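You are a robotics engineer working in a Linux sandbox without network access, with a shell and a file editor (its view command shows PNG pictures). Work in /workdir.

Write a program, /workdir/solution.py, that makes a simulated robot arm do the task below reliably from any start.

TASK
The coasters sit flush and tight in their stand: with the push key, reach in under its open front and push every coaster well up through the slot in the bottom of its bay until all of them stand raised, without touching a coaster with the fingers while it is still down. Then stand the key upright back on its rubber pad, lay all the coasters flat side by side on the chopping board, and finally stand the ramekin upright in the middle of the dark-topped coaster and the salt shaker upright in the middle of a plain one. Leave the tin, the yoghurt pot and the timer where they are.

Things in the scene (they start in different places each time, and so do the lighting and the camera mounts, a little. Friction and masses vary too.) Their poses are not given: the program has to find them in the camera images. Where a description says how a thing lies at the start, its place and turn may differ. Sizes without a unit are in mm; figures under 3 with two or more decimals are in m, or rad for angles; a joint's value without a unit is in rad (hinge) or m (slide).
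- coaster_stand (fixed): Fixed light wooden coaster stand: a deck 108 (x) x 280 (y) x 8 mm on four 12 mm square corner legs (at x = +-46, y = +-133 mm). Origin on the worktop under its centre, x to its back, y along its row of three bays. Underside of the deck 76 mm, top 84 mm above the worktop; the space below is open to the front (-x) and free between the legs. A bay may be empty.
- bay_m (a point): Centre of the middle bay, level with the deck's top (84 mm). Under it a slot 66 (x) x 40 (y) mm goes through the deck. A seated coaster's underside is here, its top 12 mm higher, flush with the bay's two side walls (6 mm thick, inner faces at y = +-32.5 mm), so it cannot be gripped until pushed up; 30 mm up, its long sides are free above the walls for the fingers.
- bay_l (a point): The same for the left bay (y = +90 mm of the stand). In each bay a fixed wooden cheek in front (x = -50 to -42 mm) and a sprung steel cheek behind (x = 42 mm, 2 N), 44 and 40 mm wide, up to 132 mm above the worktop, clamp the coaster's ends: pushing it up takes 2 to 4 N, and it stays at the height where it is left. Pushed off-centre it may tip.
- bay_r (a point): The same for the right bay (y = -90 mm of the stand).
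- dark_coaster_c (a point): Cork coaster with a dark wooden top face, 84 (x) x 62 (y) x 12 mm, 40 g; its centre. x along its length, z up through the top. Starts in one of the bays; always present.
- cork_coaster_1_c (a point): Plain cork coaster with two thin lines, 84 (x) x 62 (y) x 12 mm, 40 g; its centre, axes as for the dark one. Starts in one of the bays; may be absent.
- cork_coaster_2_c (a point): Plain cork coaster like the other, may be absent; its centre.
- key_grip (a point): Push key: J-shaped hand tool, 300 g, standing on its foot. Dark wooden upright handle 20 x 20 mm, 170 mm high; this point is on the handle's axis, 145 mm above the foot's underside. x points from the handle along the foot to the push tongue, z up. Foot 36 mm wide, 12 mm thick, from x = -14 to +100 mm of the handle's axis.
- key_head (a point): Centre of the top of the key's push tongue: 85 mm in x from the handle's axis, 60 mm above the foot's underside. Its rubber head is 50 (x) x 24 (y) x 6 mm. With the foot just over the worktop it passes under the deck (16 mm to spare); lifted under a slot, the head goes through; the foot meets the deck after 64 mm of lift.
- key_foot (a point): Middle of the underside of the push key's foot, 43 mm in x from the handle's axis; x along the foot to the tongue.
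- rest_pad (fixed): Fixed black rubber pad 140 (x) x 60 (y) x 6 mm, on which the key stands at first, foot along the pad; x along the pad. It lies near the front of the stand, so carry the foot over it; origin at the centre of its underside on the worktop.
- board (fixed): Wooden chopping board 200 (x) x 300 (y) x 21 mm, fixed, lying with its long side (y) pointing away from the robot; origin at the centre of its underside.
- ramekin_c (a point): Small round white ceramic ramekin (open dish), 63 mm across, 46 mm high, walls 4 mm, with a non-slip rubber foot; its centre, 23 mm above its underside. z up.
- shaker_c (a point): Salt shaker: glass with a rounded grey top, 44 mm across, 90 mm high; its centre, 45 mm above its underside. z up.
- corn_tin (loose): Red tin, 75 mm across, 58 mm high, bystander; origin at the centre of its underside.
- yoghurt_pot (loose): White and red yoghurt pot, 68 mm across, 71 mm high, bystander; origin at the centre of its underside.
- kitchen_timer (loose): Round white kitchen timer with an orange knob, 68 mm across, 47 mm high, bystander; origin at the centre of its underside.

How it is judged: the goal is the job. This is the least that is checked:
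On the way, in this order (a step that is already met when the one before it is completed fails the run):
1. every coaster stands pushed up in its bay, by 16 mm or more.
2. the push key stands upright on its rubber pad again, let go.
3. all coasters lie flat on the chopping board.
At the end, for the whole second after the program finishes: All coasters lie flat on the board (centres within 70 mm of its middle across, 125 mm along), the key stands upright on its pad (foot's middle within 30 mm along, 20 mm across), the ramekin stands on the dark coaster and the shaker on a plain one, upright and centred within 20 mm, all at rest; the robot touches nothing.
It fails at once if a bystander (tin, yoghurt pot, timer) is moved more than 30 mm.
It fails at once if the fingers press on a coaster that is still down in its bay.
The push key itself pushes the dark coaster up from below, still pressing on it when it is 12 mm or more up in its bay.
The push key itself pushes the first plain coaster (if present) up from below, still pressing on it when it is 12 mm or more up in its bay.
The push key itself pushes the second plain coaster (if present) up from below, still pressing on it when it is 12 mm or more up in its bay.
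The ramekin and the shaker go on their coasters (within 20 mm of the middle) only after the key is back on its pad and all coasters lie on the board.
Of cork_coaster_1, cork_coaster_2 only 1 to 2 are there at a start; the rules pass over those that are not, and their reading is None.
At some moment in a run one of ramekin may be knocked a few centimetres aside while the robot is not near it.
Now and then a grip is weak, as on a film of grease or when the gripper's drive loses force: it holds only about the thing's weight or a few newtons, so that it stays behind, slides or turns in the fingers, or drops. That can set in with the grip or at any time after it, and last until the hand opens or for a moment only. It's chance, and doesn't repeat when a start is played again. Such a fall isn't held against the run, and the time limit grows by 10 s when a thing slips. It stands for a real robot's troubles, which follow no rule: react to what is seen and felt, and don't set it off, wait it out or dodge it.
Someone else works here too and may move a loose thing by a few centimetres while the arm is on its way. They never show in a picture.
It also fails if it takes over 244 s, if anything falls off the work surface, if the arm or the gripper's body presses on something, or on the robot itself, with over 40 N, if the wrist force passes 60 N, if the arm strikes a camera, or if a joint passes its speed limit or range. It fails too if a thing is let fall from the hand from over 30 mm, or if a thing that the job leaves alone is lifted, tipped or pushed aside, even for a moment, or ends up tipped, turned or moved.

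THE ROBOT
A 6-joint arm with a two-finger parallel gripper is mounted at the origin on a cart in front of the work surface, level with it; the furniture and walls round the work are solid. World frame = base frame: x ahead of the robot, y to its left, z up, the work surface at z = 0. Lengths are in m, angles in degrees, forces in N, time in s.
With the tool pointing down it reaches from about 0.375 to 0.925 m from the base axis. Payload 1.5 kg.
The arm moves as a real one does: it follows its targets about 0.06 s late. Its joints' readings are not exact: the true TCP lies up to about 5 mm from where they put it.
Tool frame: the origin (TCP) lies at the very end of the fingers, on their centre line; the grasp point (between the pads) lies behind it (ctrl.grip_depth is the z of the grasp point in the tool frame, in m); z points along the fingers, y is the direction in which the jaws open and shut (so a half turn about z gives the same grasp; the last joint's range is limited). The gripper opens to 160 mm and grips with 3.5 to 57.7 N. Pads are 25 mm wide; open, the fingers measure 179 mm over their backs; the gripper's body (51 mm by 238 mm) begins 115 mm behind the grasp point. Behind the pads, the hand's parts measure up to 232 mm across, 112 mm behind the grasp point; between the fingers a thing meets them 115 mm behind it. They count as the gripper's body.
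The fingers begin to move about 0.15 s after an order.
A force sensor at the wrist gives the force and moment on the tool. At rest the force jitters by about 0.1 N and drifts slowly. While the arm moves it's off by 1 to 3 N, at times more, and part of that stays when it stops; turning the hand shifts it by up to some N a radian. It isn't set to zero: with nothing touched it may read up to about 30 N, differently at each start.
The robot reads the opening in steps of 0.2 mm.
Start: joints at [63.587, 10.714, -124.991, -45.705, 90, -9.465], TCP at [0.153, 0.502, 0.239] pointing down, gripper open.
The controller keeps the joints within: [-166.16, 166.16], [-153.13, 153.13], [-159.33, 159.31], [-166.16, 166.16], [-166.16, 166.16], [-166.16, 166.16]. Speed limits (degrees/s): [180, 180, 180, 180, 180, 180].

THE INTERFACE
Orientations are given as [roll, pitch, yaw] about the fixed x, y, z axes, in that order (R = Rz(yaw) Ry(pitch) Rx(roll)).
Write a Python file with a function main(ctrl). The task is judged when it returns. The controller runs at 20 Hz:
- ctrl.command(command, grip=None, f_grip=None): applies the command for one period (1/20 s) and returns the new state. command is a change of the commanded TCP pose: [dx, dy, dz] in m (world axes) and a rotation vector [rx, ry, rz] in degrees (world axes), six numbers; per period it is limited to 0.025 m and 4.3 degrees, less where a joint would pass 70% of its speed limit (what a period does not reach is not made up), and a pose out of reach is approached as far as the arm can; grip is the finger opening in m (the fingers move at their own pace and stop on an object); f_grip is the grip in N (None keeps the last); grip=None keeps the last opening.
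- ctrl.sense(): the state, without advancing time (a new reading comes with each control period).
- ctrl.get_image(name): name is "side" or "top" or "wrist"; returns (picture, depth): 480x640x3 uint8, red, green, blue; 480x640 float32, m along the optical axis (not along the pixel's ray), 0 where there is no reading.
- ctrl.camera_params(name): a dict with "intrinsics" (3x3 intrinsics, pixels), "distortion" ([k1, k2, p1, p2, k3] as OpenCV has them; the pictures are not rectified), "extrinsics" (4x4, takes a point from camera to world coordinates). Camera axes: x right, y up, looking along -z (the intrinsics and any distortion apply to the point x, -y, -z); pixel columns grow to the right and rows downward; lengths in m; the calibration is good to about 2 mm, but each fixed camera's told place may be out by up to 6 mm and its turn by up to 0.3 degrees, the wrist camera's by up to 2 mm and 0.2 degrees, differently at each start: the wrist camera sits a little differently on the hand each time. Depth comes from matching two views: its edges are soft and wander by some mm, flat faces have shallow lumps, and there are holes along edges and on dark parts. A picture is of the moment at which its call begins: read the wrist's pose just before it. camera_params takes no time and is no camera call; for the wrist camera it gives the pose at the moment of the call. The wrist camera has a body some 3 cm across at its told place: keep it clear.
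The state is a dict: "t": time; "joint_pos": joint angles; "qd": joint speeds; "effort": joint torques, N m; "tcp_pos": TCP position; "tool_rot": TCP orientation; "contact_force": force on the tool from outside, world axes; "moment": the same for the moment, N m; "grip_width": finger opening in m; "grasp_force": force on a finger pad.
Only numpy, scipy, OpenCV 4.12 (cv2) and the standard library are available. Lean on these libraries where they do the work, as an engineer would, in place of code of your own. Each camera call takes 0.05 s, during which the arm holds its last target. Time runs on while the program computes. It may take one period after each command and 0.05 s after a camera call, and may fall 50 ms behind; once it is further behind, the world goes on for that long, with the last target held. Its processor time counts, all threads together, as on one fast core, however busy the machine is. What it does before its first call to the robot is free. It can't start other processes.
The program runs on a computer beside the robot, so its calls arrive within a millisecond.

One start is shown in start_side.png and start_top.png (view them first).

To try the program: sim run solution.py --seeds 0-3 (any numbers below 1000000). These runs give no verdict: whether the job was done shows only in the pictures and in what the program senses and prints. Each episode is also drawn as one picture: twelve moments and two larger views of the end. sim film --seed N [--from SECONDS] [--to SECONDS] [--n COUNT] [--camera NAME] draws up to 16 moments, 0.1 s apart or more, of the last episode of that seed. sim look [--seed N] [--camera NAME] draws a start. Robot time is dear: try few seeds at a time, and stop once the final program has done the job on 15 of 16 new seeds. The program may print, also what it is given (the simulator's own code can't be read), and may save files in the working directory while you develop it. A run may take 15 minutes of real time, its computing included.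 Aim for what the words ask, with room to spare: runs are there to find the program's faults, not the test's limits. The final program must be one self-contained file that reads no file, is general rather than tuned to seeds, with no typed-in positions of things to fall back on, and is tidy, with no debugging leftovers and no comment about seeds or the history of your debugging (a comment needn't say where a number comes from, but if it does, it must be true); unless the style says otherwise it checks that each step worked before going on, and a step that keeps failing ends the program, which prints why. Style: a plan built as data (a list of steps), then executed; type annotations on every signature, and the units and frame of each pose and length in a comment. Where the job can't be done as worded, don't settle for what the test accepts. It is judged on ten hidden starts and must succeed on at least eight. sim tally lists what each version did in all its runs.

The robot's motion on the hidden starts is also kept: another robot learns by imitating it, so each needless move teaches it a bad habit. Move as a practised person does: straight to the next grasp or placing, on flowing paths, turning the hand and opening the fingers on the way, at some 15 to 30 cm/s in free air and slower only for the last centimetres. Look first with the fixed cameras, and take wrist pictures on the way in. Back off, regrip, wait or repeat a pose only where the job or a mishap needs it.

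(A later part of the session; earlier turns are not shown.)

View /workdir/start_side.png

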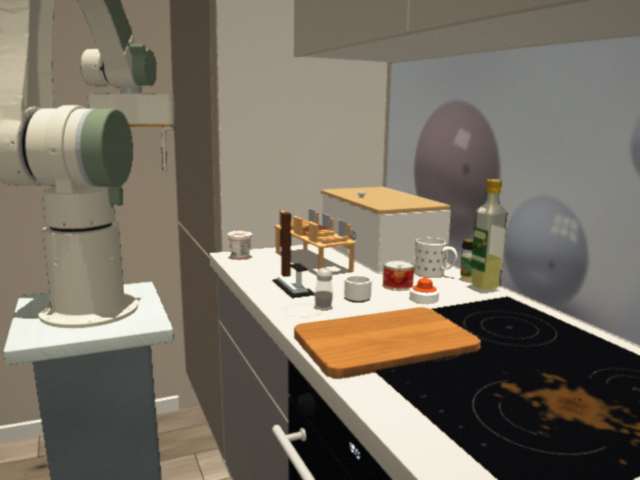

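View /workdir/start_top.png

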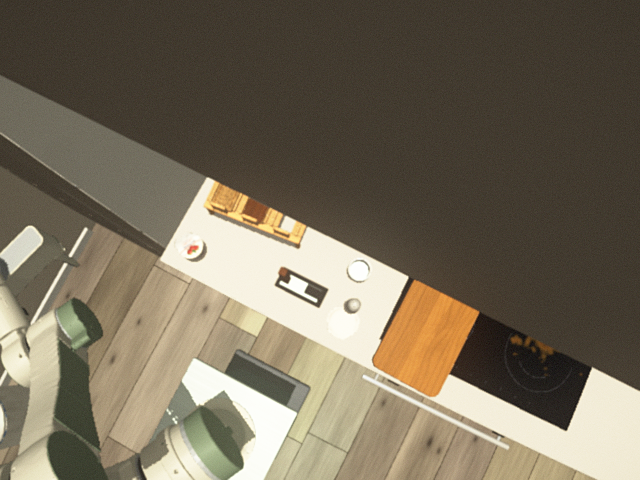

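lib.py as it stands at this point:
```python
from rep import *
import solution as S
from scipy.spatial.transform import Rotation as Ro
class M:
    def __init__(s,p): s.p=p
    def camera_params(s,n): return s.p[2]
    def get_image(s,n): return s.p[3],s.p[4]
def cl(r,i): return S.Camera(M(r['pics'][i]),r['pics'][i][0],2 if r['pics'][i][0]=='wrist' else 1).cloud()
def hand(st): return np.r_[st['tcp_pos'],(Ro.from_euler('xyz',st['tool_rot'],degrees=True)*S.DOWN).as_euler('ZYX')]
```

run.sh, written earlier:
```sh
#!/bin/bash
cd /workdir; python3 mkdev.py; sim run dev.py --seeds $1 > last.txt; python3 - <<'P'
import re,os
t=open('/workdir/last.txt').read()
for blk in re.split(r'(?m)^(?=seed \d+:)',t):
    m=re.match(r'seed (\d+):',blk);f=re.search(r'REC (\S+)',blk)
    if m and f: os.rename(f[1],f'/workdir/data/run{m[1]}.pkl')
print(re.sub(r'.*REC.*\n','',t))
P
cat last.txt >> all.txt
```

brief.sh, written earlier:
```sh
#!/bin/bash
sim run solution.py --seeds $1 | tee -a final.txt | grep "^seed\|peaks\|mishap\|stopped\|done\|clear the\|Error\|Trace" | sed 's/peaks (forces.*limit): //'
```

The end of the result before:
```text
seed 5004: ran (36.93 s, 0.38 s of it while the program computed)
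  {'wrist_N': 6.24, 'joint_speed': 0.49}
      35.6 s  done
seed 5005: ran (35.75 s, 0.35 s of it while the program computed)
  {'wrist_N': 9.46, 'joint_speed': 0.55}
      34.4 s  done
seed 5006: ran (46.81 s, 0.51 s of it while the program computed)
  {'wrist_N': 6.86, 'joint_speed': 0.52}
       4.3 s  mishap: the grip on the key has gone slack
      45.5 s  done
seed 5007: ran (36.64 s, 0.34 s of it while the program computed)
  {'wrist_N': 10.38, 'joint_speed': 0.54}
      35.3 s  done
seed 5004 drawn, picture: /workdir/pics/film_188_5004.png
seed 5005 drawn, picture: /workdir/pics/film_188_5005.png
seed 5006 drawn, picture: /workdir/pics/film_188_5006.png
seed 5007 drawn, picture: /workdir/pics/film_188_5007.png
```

```bash
cd /workdir && ./brief.sh 5008-5011
```

```text
seed 5008: ran (38.52 s, 0.42 s of it while the program computed)
  {'wrist_N': 6.84, 'joint_speed': 0.46}
      37.2 s  done
seed 5009: ran (43.48 s, 0.33 s of it while the program computed)
  {'wrist_N': 6.16, 'joint_speed': 0.45}; upsets: ['ramekin was moved 29 mm at 3.3 s']
      30.8 s  mishap: the grip on the shaker has gone slack
      42.1 s  done
seed 5010: ran (42.84 s, 0.39 s of it while the program computed)
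  {'wrist_N': 7.19, 'joint_speed': 0.51}; upsets: ['ramekin was moved 34 mm at 3.7 s']
      41.5 s  done
seed 5011: ran (44.88 s, 0.28 s of it while the program computed)
  {'wrist_N': 7.12, 'joint_speed': 0.5}; upsets: ['ramekin knocked at 11.4 s']
      43.5 s  done
seed 5008 drawn, picture: /workdir/pics/film_192_5008.png
seed 5009 drawn, picture: /workdir/pics/film_192_5009.png
seed 5010 drawn, picture: /workdir/pics/film_192_5010.png
seed 5011 drawn, picture: /workdir/pics/film_192_5011.png
```

```bash
cd /workdir && ./brief.sh 5012-5015
```

```text
seed 5012: ran (46.33 s, 0.28 s of it while the program computed)
  {'wrist_N': 7.44, 'joint_speed': 0.49}; upsets: ['ramekin knocked at 17.1 s']
      45.0 s  done
seed 5013: ran (43.91 s, 0.21 s of it while the program computed)
  {'wrist_N': 6.93, 'joint_speed': 0.52}; upsets: ['ramekin was moved 25 mm at 9.7 s']
      42.6 s  done
seed 5014: ran (40.11 s, 0.31 s of it while the program computed)
  {'wrist_N': 6.8, 'joint_speed': 0.49}
       3.0 s  mishap: the key is not where it should be
      38.8 s  done
seed 5015: ran (37.73 s, 0.38 s of it while the program computed)
  {'wrist_N': 7.1, 'joint_speed': 0.52}; upsets: ['ramekin was moved 31 mm at 8.2 s']
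      36.4 s  done
seed 5012 drawn, picture: /workdir/pics/film_196_5012.png
seed 5013 drawn, picture: /workdir/pics/film_196_5013.png
seed 5014 drawn, picture: /workdir/pics/film_196_5014.png
seed 5015 drawn, picture: /workdir/pics/film_196_5015.png
```

```bash
cd /workdir && python3 - <<'E'
import cv2,glob,numpy as np
ims=[]
for s in range(5000,5016):
    im=cv2.imread(glob.glob(f'pics/film_*_{s}.png')[0])
    a=cv2.resize(np.hstack([im[675:,:],cv2.resize(im[450:675,900:],(600,450),interpolation=cv2.INTER_CUBIC)]),None,fx=.54,fy=.54,interpolation=cv2.INTER_AREA)
    cv2.putText(a,str(s),(5,235),0,.8,(0,255,255),2);ims.append(a)
for k in (0,1): cv2.imwrite(f'm{k}.png',np.vstack([np.hstack(ims[i:i+2]) for i in range(8*k,8*k+8,2)]))
E
sim tally | tail -45; cmp solution.py v15.py && echo same; sim film --seed 5014 --from 2 --to 6.5 --n 12 --camera wrist
```

View /workdir/m0.png

View /workdir/m1.png

```text
versions 1-19: 148 runs
version 20, dev.py: 4 runs, on seeds 20,56-57,64; peak wrist force 54 N, highest fall 2 mm, largest shift of a thing to be left alone 0 mm
version 21, dev.py: 4 runs, on seeds 64,76,87,98; peak wrist force 12 N, highest fall 2 mm, largest shift of a thing to be left alone 0 mm
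version 22, solution.py: 4 runs, on seeds 2000-2003; peak wrist force 10 N, highest fall 2 mm, largest shift of a thing to be left alone 2 mm
version 23, dev.py: 1 runs, on seeds 2003; peak wrist force 40 N, highest fall 0 mm, largest shift of a thing to be left alone 0 mm
version 24, dev.py: 1 runs, on seeds 2003; peak wrist force 9 N, highest fall 0 mm, largest shift of a thing to be left alone 0 mm
version 25, solution.py: 8 runs, on seeds 2003,3000-3006; peak wrist force 36 N, highest fall 1 mm, largest shift of a thing to be left alone 47 mm
version 26, dev.py: 1 runs, on seeds 3005; peak wrist force 37 N, highest fall 0 mm, largest shift of a thing to be left alone 0 mm
version 27, solution.py: 6 runs, on seeds 64,3005,4000-4003; peak wrist force 62 N, highest fall 0 mm, largest shift of a thing to be left alone 0 mm
version 28, dev.py: 1 runs, on seeds 4002; peak wrist force 7 N, highest fall 0 mm, largest shift of a thing to be left alone 0 mm
version 29, dev.py: 1 runs, on seeds 4002; peak wrist force 8 N, highest fall 0 mm, largest shift of a thing to be left alone 0 mm
version 30, dev.py: 1 runs, on seeds 37; peak wrist force 9 N, highest fall 0 mm, largest shift of a thing to be left alone 0 mm
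version 31, solution.py as it stands: 16 runs, on seeds 5000-5015; peak wrist force 27 N, highest fall 1 mm, largest shift of a thing to be left alone 0 mm
same
picture: /workdir/pics/part_5_5014.png
```

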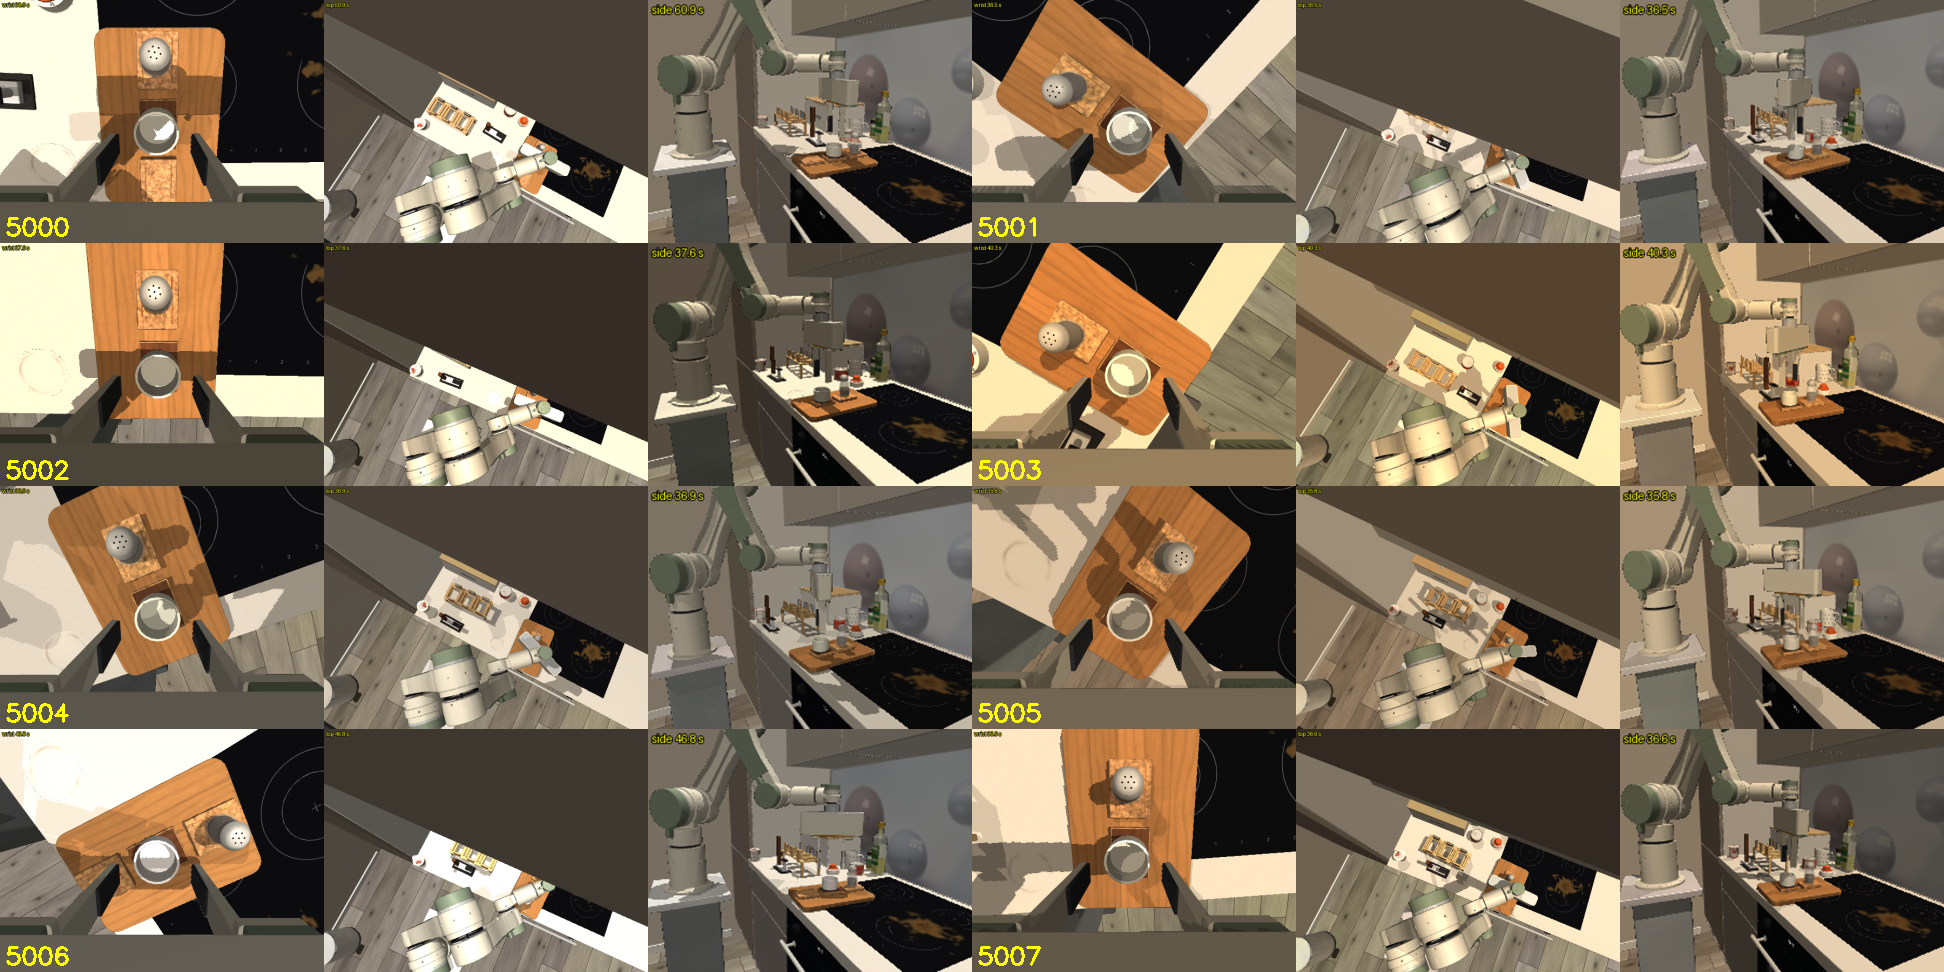

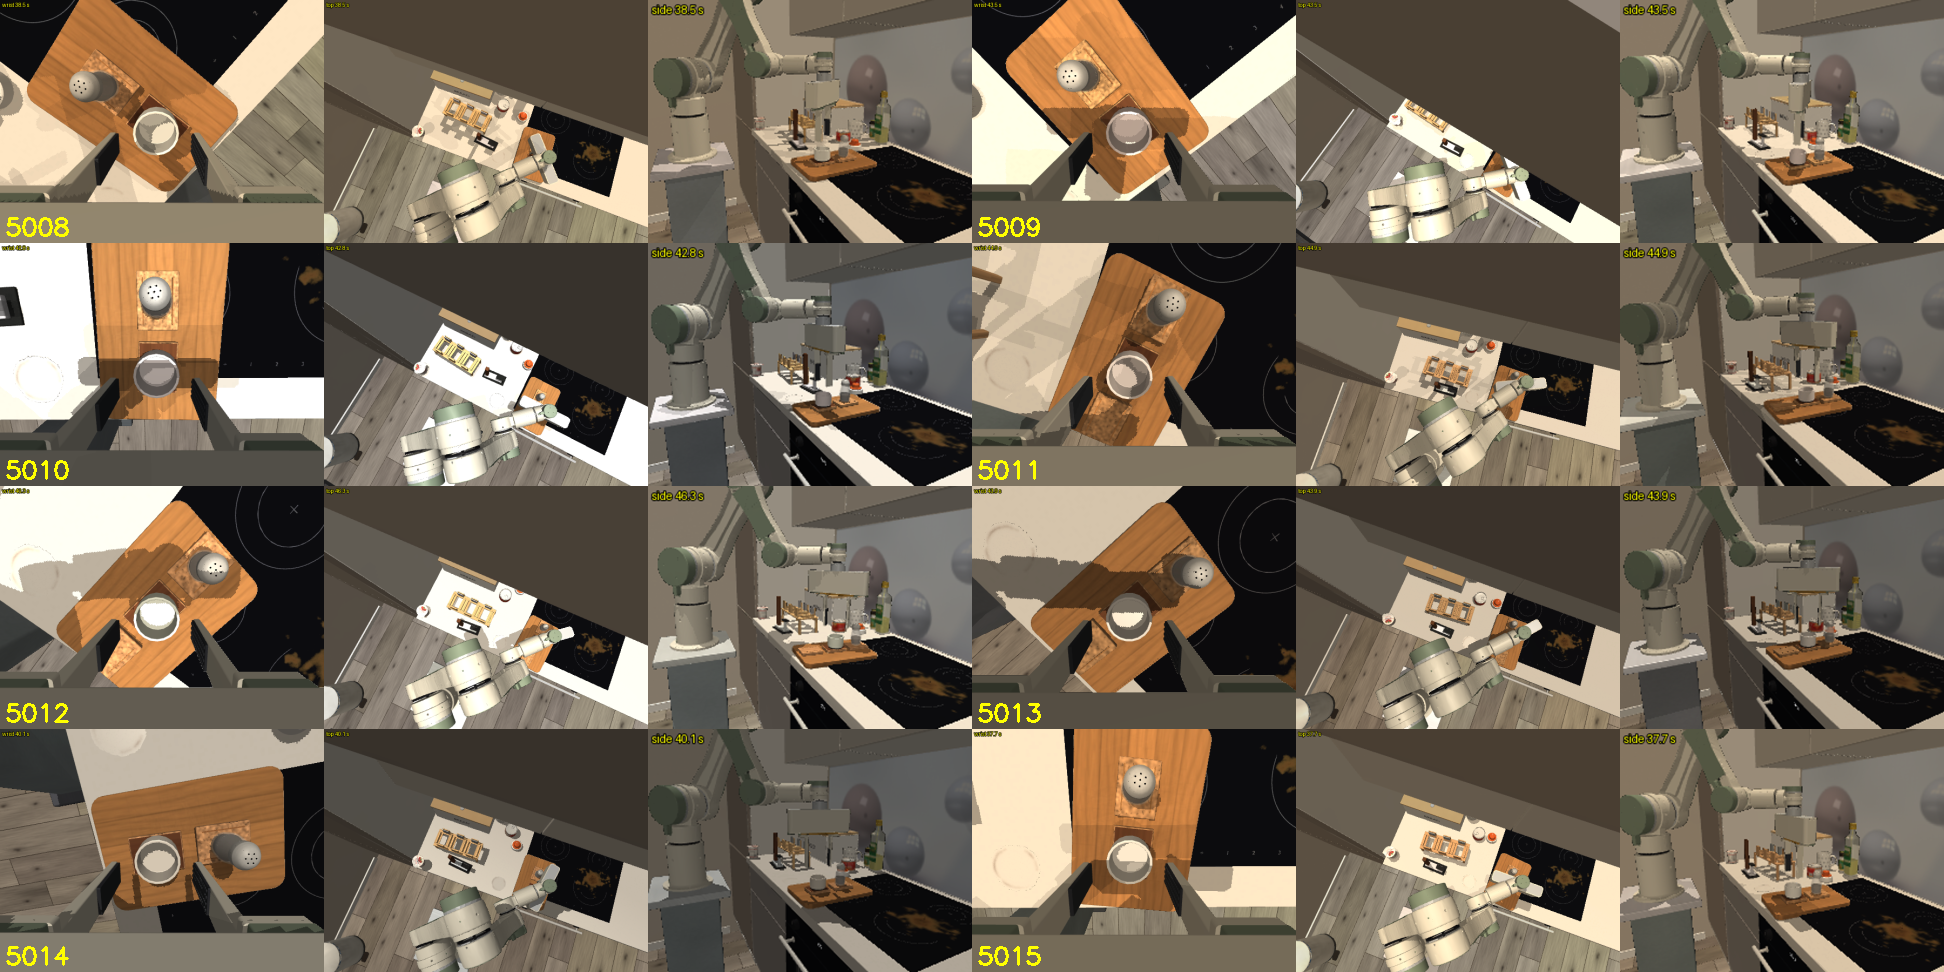

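```bash
cd /workdir && sim tally --help 2>&1 | head -20; grep "^seed\|peaks" final_v13.txt | grep -v drawn; ls pics/*_2003.png pics/*_300?.png pics/*_200?.png; python3 - <<'E'
import cv2,glob,numpy as np,os
ims=[]
for s in [2003,*range(3000,3007)]:
    fs=sorted(glob.glob(f'pics/film_*_{s}.png'),key=lambda p:int(p.split('_')[1]))
    fn=fs[-1] if s!=3005 else 'pics/film_170_3005.png'
    im=cv2.imread(fn)
    a=np.hstack([cv2.resize(x[70:190,80:280],None,fx=2.4,fy=2.4,interpolation=cv2.INTER_CUBIC) for x in (im[:225,:300],im[450:675,900:])])
    cv2.putText(a,fn[5:],(5,20),0,.6,(0,255,255),2);ims.append(a)
cv2.imwrite('m0.png',np.vstack([np.hstack(ims[i:i+2]) for i in range(0,8,2)]))
E
```

View /workdir/m0.png

View /workdir/pics/part_5_5014.png

```text
usage: sim tally [-h] [program]

positional arguments:
  program

options:
  -h, --help  show this help message and exit
seed 3003: ran (35.95 s, 0.35 s of it while the program computed)
  peaks (forces smoothed over 0.04 s; joint_speed as a share of its limit): {'wrist_N': 7.06, 'joint_speed': 0.52}; upsets: ['ramekin knocked at 10.0 s']
seed 3004: ran (41.39 s, 0.39 s of it while the program computed)
  peaks (forces smoothed over 0.04 s; joint_speed as a share of its limit): {'wrist_N': 15.62, 'joint_speed': 0.43}; upsets: ['ramekin knocked at 8.5 s']
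seed 3005: ran (45.82 s, 0.47 s of it while the program computed)
  peaks (forces smoothed over 0.04 s; joint_speed as a share of its limit): {'wrist_N': 35.57, 'joint_speed': 0.51}; upsets: ['ramekin was moved 35 mm at 3.5 s', 'ramekin knocked at 28.0 s']
seed 3006: ran (48.21 s, 0.86 s of it while the program computed)
  peaks (forces smoothed over 0.04 s; joint_speed as a share of its limit): {'wrist_N': 14.93, 'joint_speed': 0.46}; upsets: ['ramekin knocked at 20.2 s', 'ramekin was moved 27 mm at 21.6 s']
pics/film_160_2000.png
pics/film_160_2001.png
pics/film_160_2002.png
pics/film_160_2003.png
pics/film_160_2003.png
pics/film_161_2003.png
pics/film_161_2003.png
pics/film_162_2003.png
pics/film_162_2003.png
pics/film_166_2003.png
pics/film_166_2003.png
pics/film_166_3000.png
pics/film_166_3001.png
pics/film_166_3002.png
pics/film_170_3003.png
pics/film_170_3004.png
pics/film_170_3005.png
pics/film_170_3006.png
pics/film_171_3005.png
pics/film_172_3005.png
pics/part_0_2003.png
pics/part_0_2003.png
```

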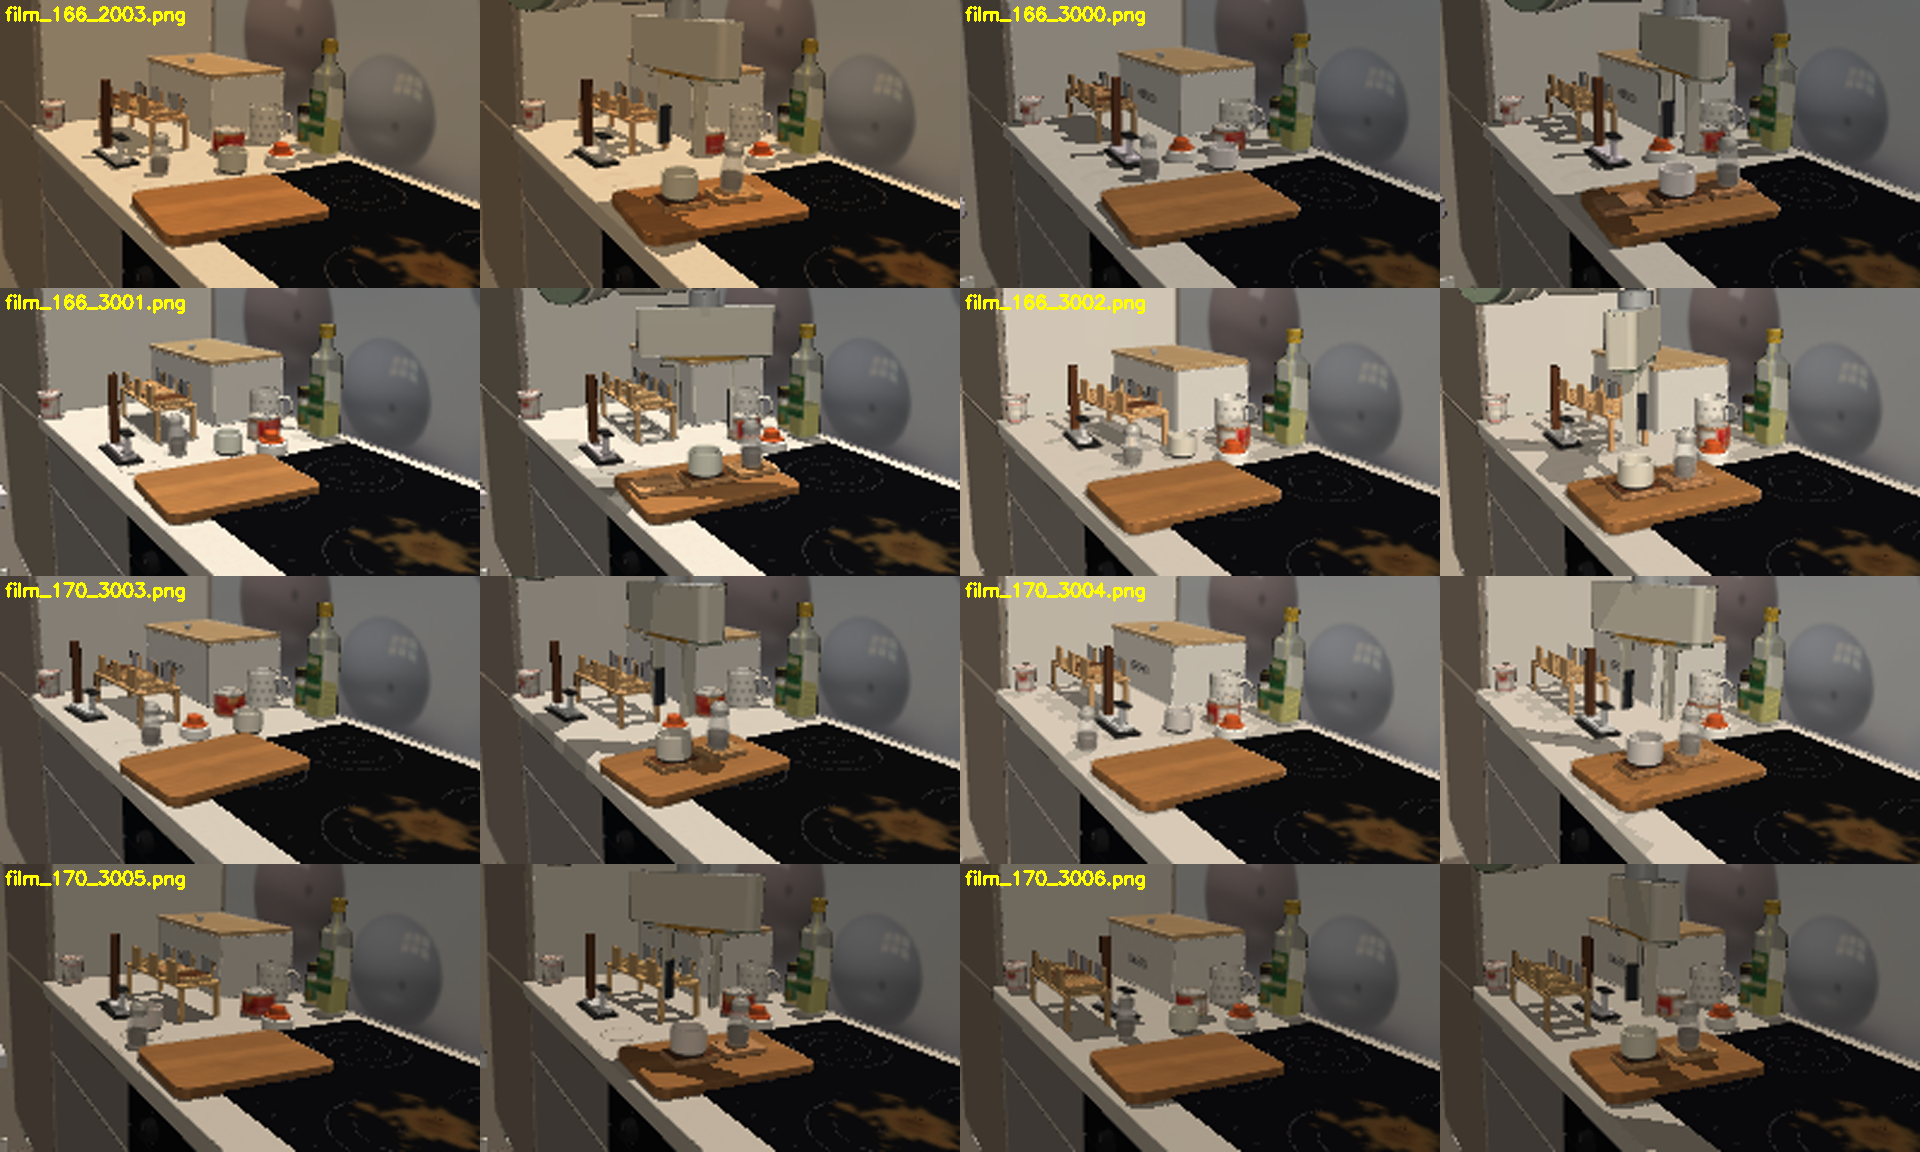

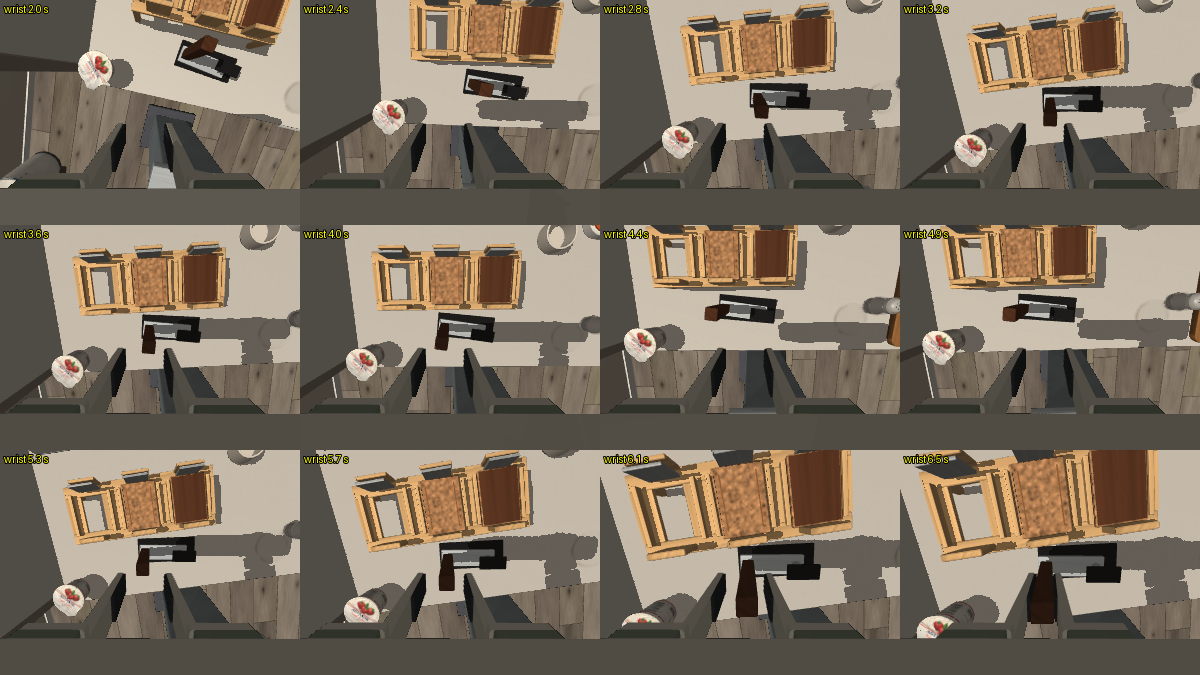

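```bash
cd /workdir && grep -h -A14 "^seed 3001" all.txt final*.txt 2>/dev/null | head -20; sim film --seed 3001 --from 0 --to 48 --n 16 --camera top; UNTIL=7 ./run.sh 5014 | head -12; python3 rep.py 5014 0 8
```

```text
picture: /workdir/pics/part_6_3001.png
seed 5014: ran (8.47 s, 0.42 s of it while the program computed)
  peaks (forces smoothed over 0.04 s; joint_speed as a share of its limit): {'wrist_N': 3.56, 'joint_speed': 0.37}
  printed:
       0.0 s  survey the stand on the way to the key
       2.5 s  push up the plain coaster from bay 2
       3.0 s  mishap: the key is not where it should be
       3.2 s  push up the plain coaster from bay 2
    Traceback (most recent call last):
      File "/workdir/dev.py", line 1819, in main
        try: _main(W())
             ~~~~~^^^^^
      File "/workdir/dev.py", line 1766, in main
  2.52 find    pic2   key                      [450.2 156.6   5.2 -97.7   0.    0. ] d [-0.2  6.2 -1.7  1.2  0.   0. ] True 26ms
  2.98 find    pic3   key                      [450.2 156.6   5.2 -97.7   0.    0. ] d [0. 0. 0. 0. 0. 0.] False 2ms
  3.67 find    pic4   key                      [450.2 156.6   5.2 -97.7   0.    0. ] d [0. 0. 0. 0. 0. 0.] False 2ms
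  4.58 find    pic5   key                      [451.2 157.    5.8 -99.4   0.    0. ] d [ 1.1  0.3  0.6 -1.7  0.   0. ] True 17ms
  5.33 find    pic6   key                      [450.8 157.9   5.4 -97.3   0.    0. ] d [-0.5  0.9 -0.4  2.1  0.   0. ] True 33ms
```

View /workdir/pics/part_6_3001.png

```bash
cd /workdir && cat > t35.py <<'E'
from lib import *
r=load(5014);K=S.pose_at(.4508,.1579,.0054)
ims=[]
for i in range(2,7):
    c=cl(r,i);n=c.around(K,0.03).between(.14,.19);d=r['pics'][i][4]
    print(i,len(n),n.reddish().sum(),np.median(n.colours,0) if len(n) else None)
    im=r['pics'][i][3][...,::-1].copy();g=np.clip(im.astype(float)*2,0,255).astype(np.uint8);h=g.copy();h[d==0]=(255,0,255);ims.append(np.vstack([g[120:420,200:500],h[120:420,200:500]]))
cv2.imwrite('m.png',np.hstack(ims))
E
python3 t35.py
```

View /workdir/m.png

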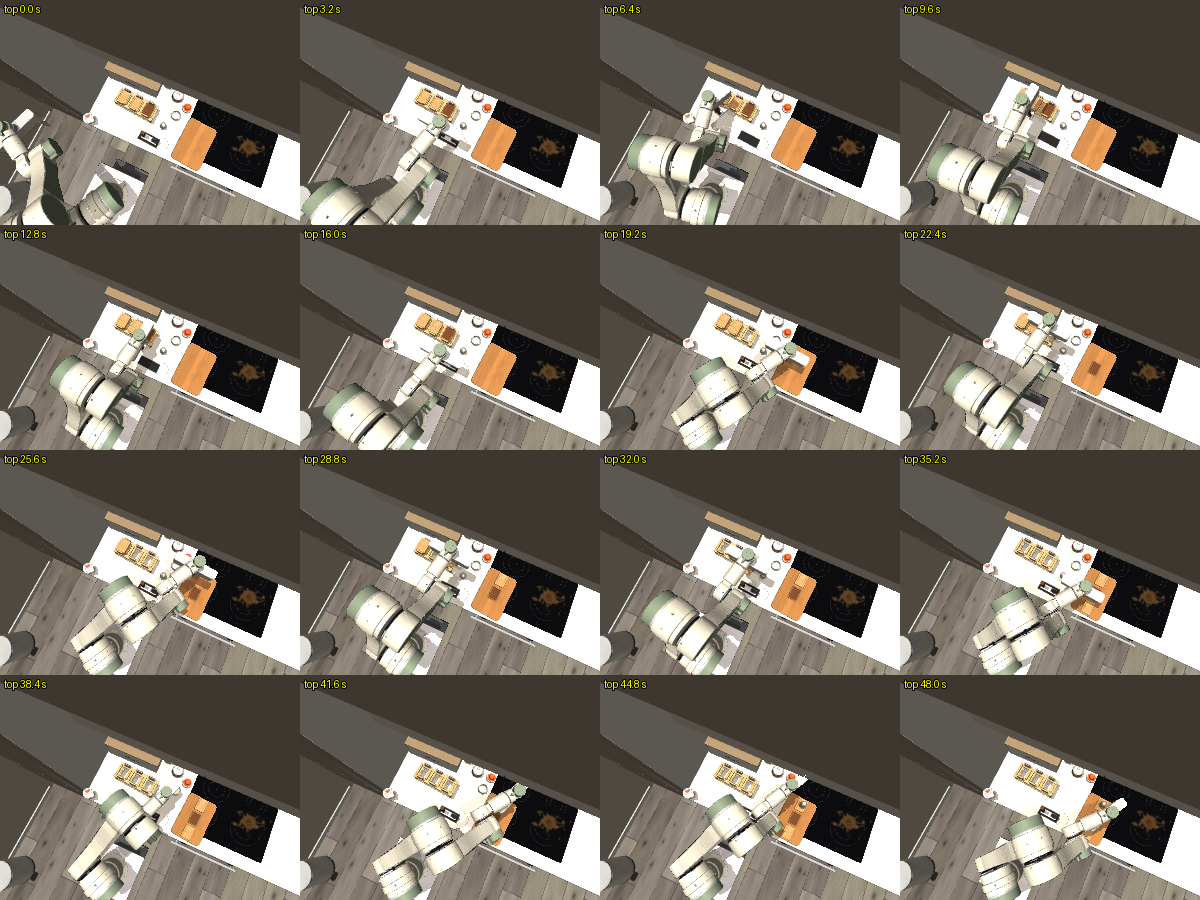

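```text
2 171 152 [79. 51. 37.]
3 179 0 [51. 42. 36.]
4 185 0 [50. 41. 35.]
5 191 169 [82. 56. 41.]
6 164 21 [51. 42. 35.]
```

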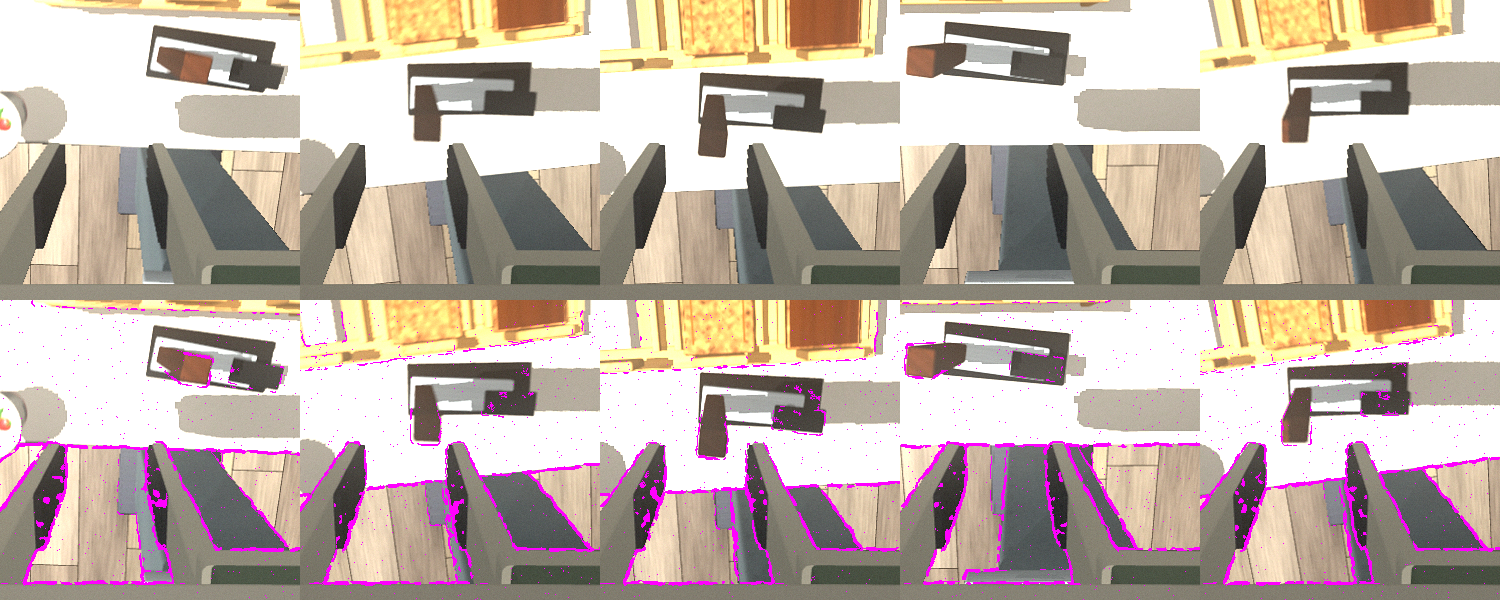

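```bash
cd /workdir && sim film --seed 3001 --from 37.6 --to 42.1 --n 16 --camera wrist; sim film --seed 3001 --from 37.6 --to 42.1 --n 16 --camera side; cat > t36.py <<'E'
import os;os.environ['OMP_NUM_THREADS']='1';os.environ['OPENBLAS_NUM_THREADS']='1'
from lib import *
from multiprocessing import Pool
import glob
def one(seed):
    r=load(seed);o=[]
    for t,n,pi,th,b,a,res,dt in r['ev']:
        if th!='key' or n not in('find','follow') or pi>=len(r['pics']) or a is None: continue
        st=r['pics'][pi][1];h=hand(st);half=st['grip_width']/2;c=cl(r,pi);x,y,z=S.to_local(h,c.points).T
        c=c[~((((z>-0.006)&(np.abs(y)>half-0.0035)&(np.abs(y)<half+0.03))|((z>0.1)&(np.abs(y)<.129)))&(np.abs(x)<0.032))]
        L=S.to_local(a,c.points);k=c[(np.abs(L[:,:2]).max(1)<0.013)&(L[:,2]>0.1)&(L[:,2]<0.18)]
        if len(k)>30: o.append((k.reddish().mean(),seed,pi,n,np.median(k.colours,0),np.percentile(r['pics'][pi][3][::4,::4].reshape(-1,3),0.5,axis=0)))
    return min(o,key=lambda x:x[0]) if o else None
if __name__=='__main__':
    seeds=[os.path.basename(p)[3:-4] for p in glob.glob('data/run*.pkl')]
    res=sorted([x for x in Pool(4).map(one,seeds) if x],key=lambda x:x[0]);print(len(res))
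    for x in res[:25]+res[-3:]: print('%.2f'%x[0],*x[1:])
E
python3 t36.py
```

```text
picture: /workdir/pics/part_7_3001.png
picture: /workdir/pics/part_8_3001.png
36
0.00 5014 3 find [51. 42. 36.] [30. 29. 24.]
0.31 64 2 find [44. 38. 33.] [23. 24. 20.]
0.34 1003 3 find [41. 34. 29.] [18. 15. 14.]
0.44 66 3 find [55. 42. 34.] [23. 22. 17.]
0.52 9 2 find [80. 53. 41.] [27. 26. 14.]
0.61 46 3 find [65. 38. 25.] [23. 21. 19.]
0.63 4 2 find [67. 41. 30.] [20. 19. 18.]
0.63 2003 2 find [78. 47. 31.] [26. 24. 17.]
0.76 13 2 find [56. 39. 30.] [25. 24. 18.]
0.76 1 3 find [57. 40. 29.] [19. 18. 17.]
0.77 20 9 find [38. 26. 19.] [11. 12.  7.]
0.82 56 2 find [94. 62. 48.] [41. 37. 26.]
0.84 76 2 find [77. 39. 23.] [16. 13.  9.]
0.95 74 3 find [66. 32. 14.] [11. 11.  7.]
0.96 12 2 find [23. 14.  9.] [8. 6. 3.]
0.97 6 5 follow [35. 17.  7.] [9. 7. 4.]
0.98 5 3 find [41. 21.  9.] [2. 2. 3.]
0.98 22 5 follow [24. 12.  5.] [8. 6. 3.]
0.98 7 10 follow [24. 11.  4.] [5. 4. 2.]
0.98 37 3 find [44. 21.  8.] [3. 3. 2.]
0.99 2 2 find [88. 44. 20.] [10. 11. 11.]
0.99 3 3 find [37. 20. 12.] [10. 10.  8.]
0.99 11 2 find [48.  25.  13.5] [14. 14.  9.]
0.99 0 11 find [29. 15.  8.] [7. 7. 4.]
0.99 37w 10 follow [40. 20.  7.] [7. 6. 3.]
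1.00 3005 2 find [72. 37. 15.] [9. 9. 8.]
1.00 87 2 find [50.5 24.  11. ] [10.  9.  5.]
1.00 10 2 find [70.  31.5 13. ] [11. 10.  8.]
```

View /workdir/pics/part_7_3001.png

View /workdir/pics/part_8_3001.png

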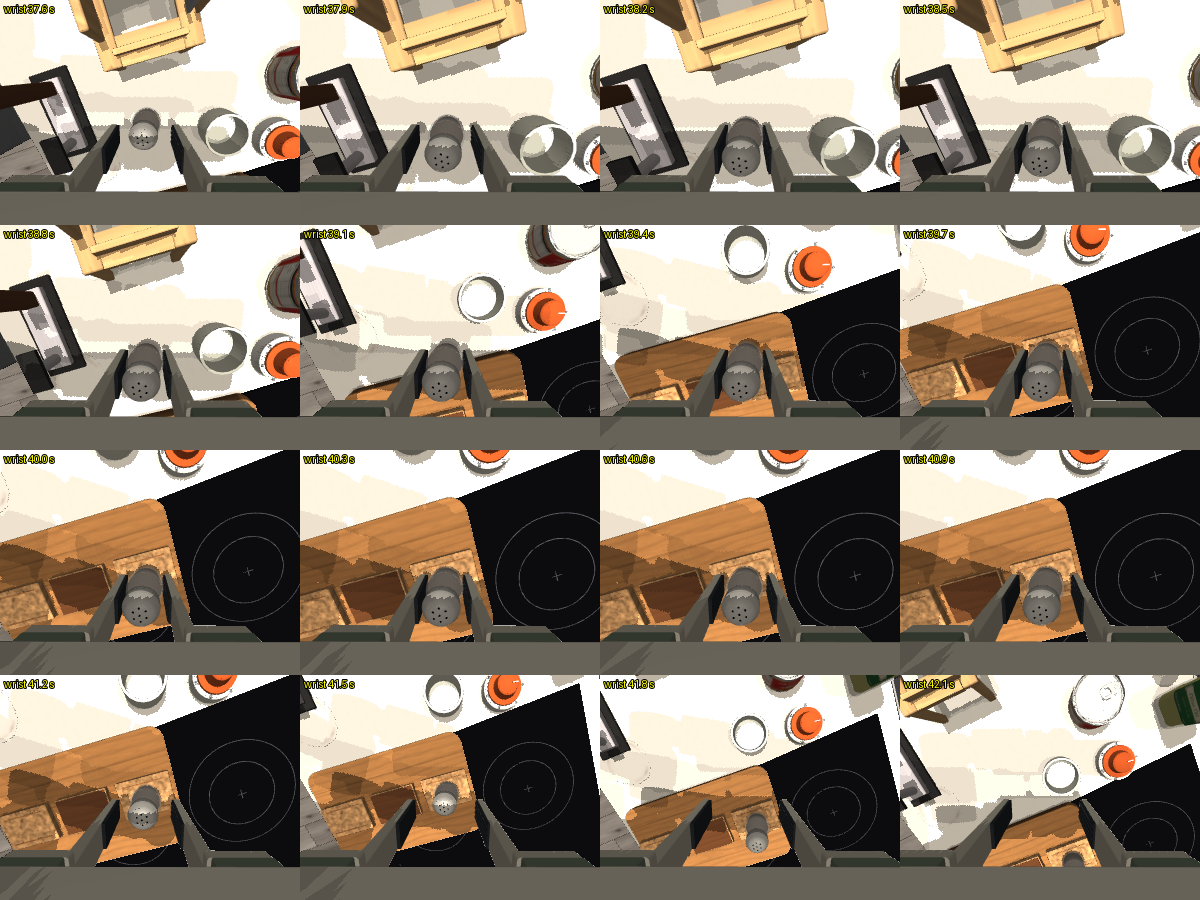

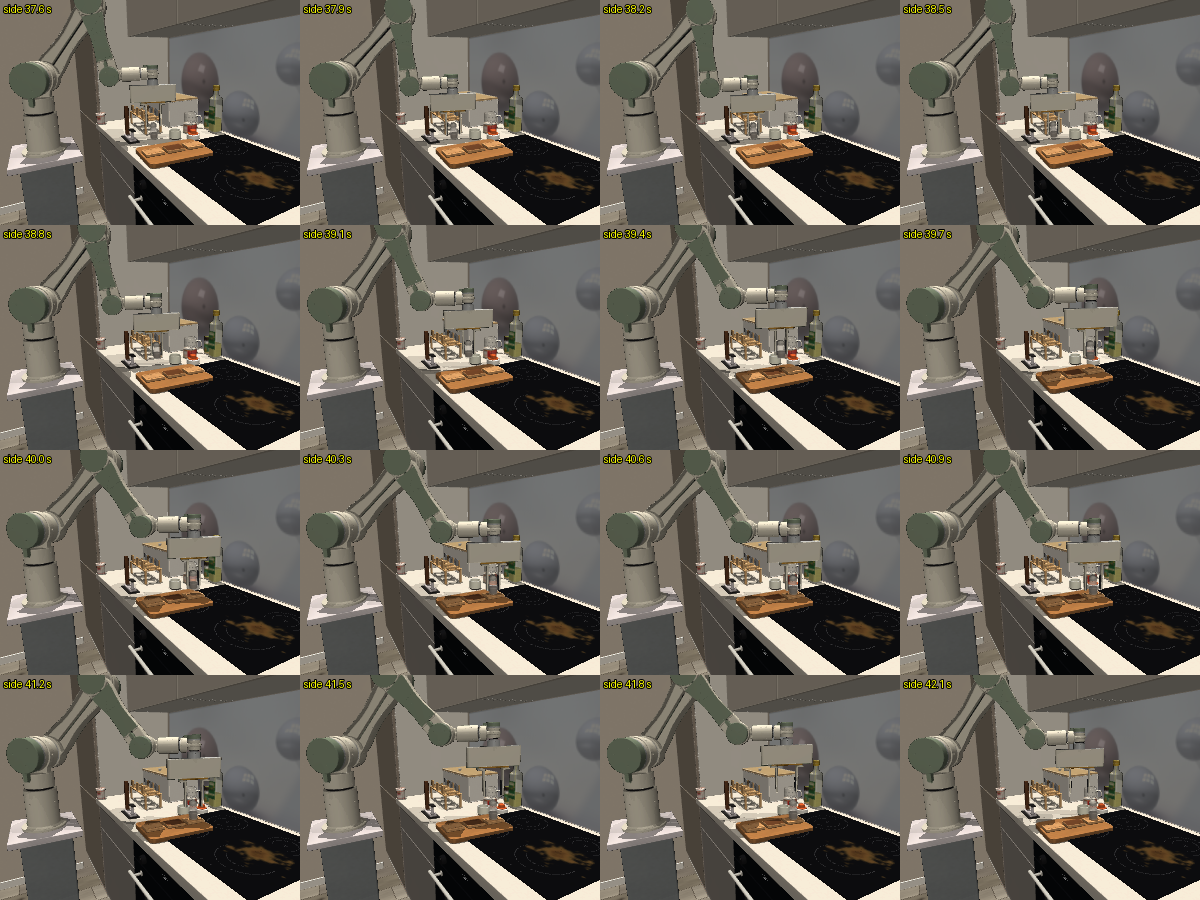

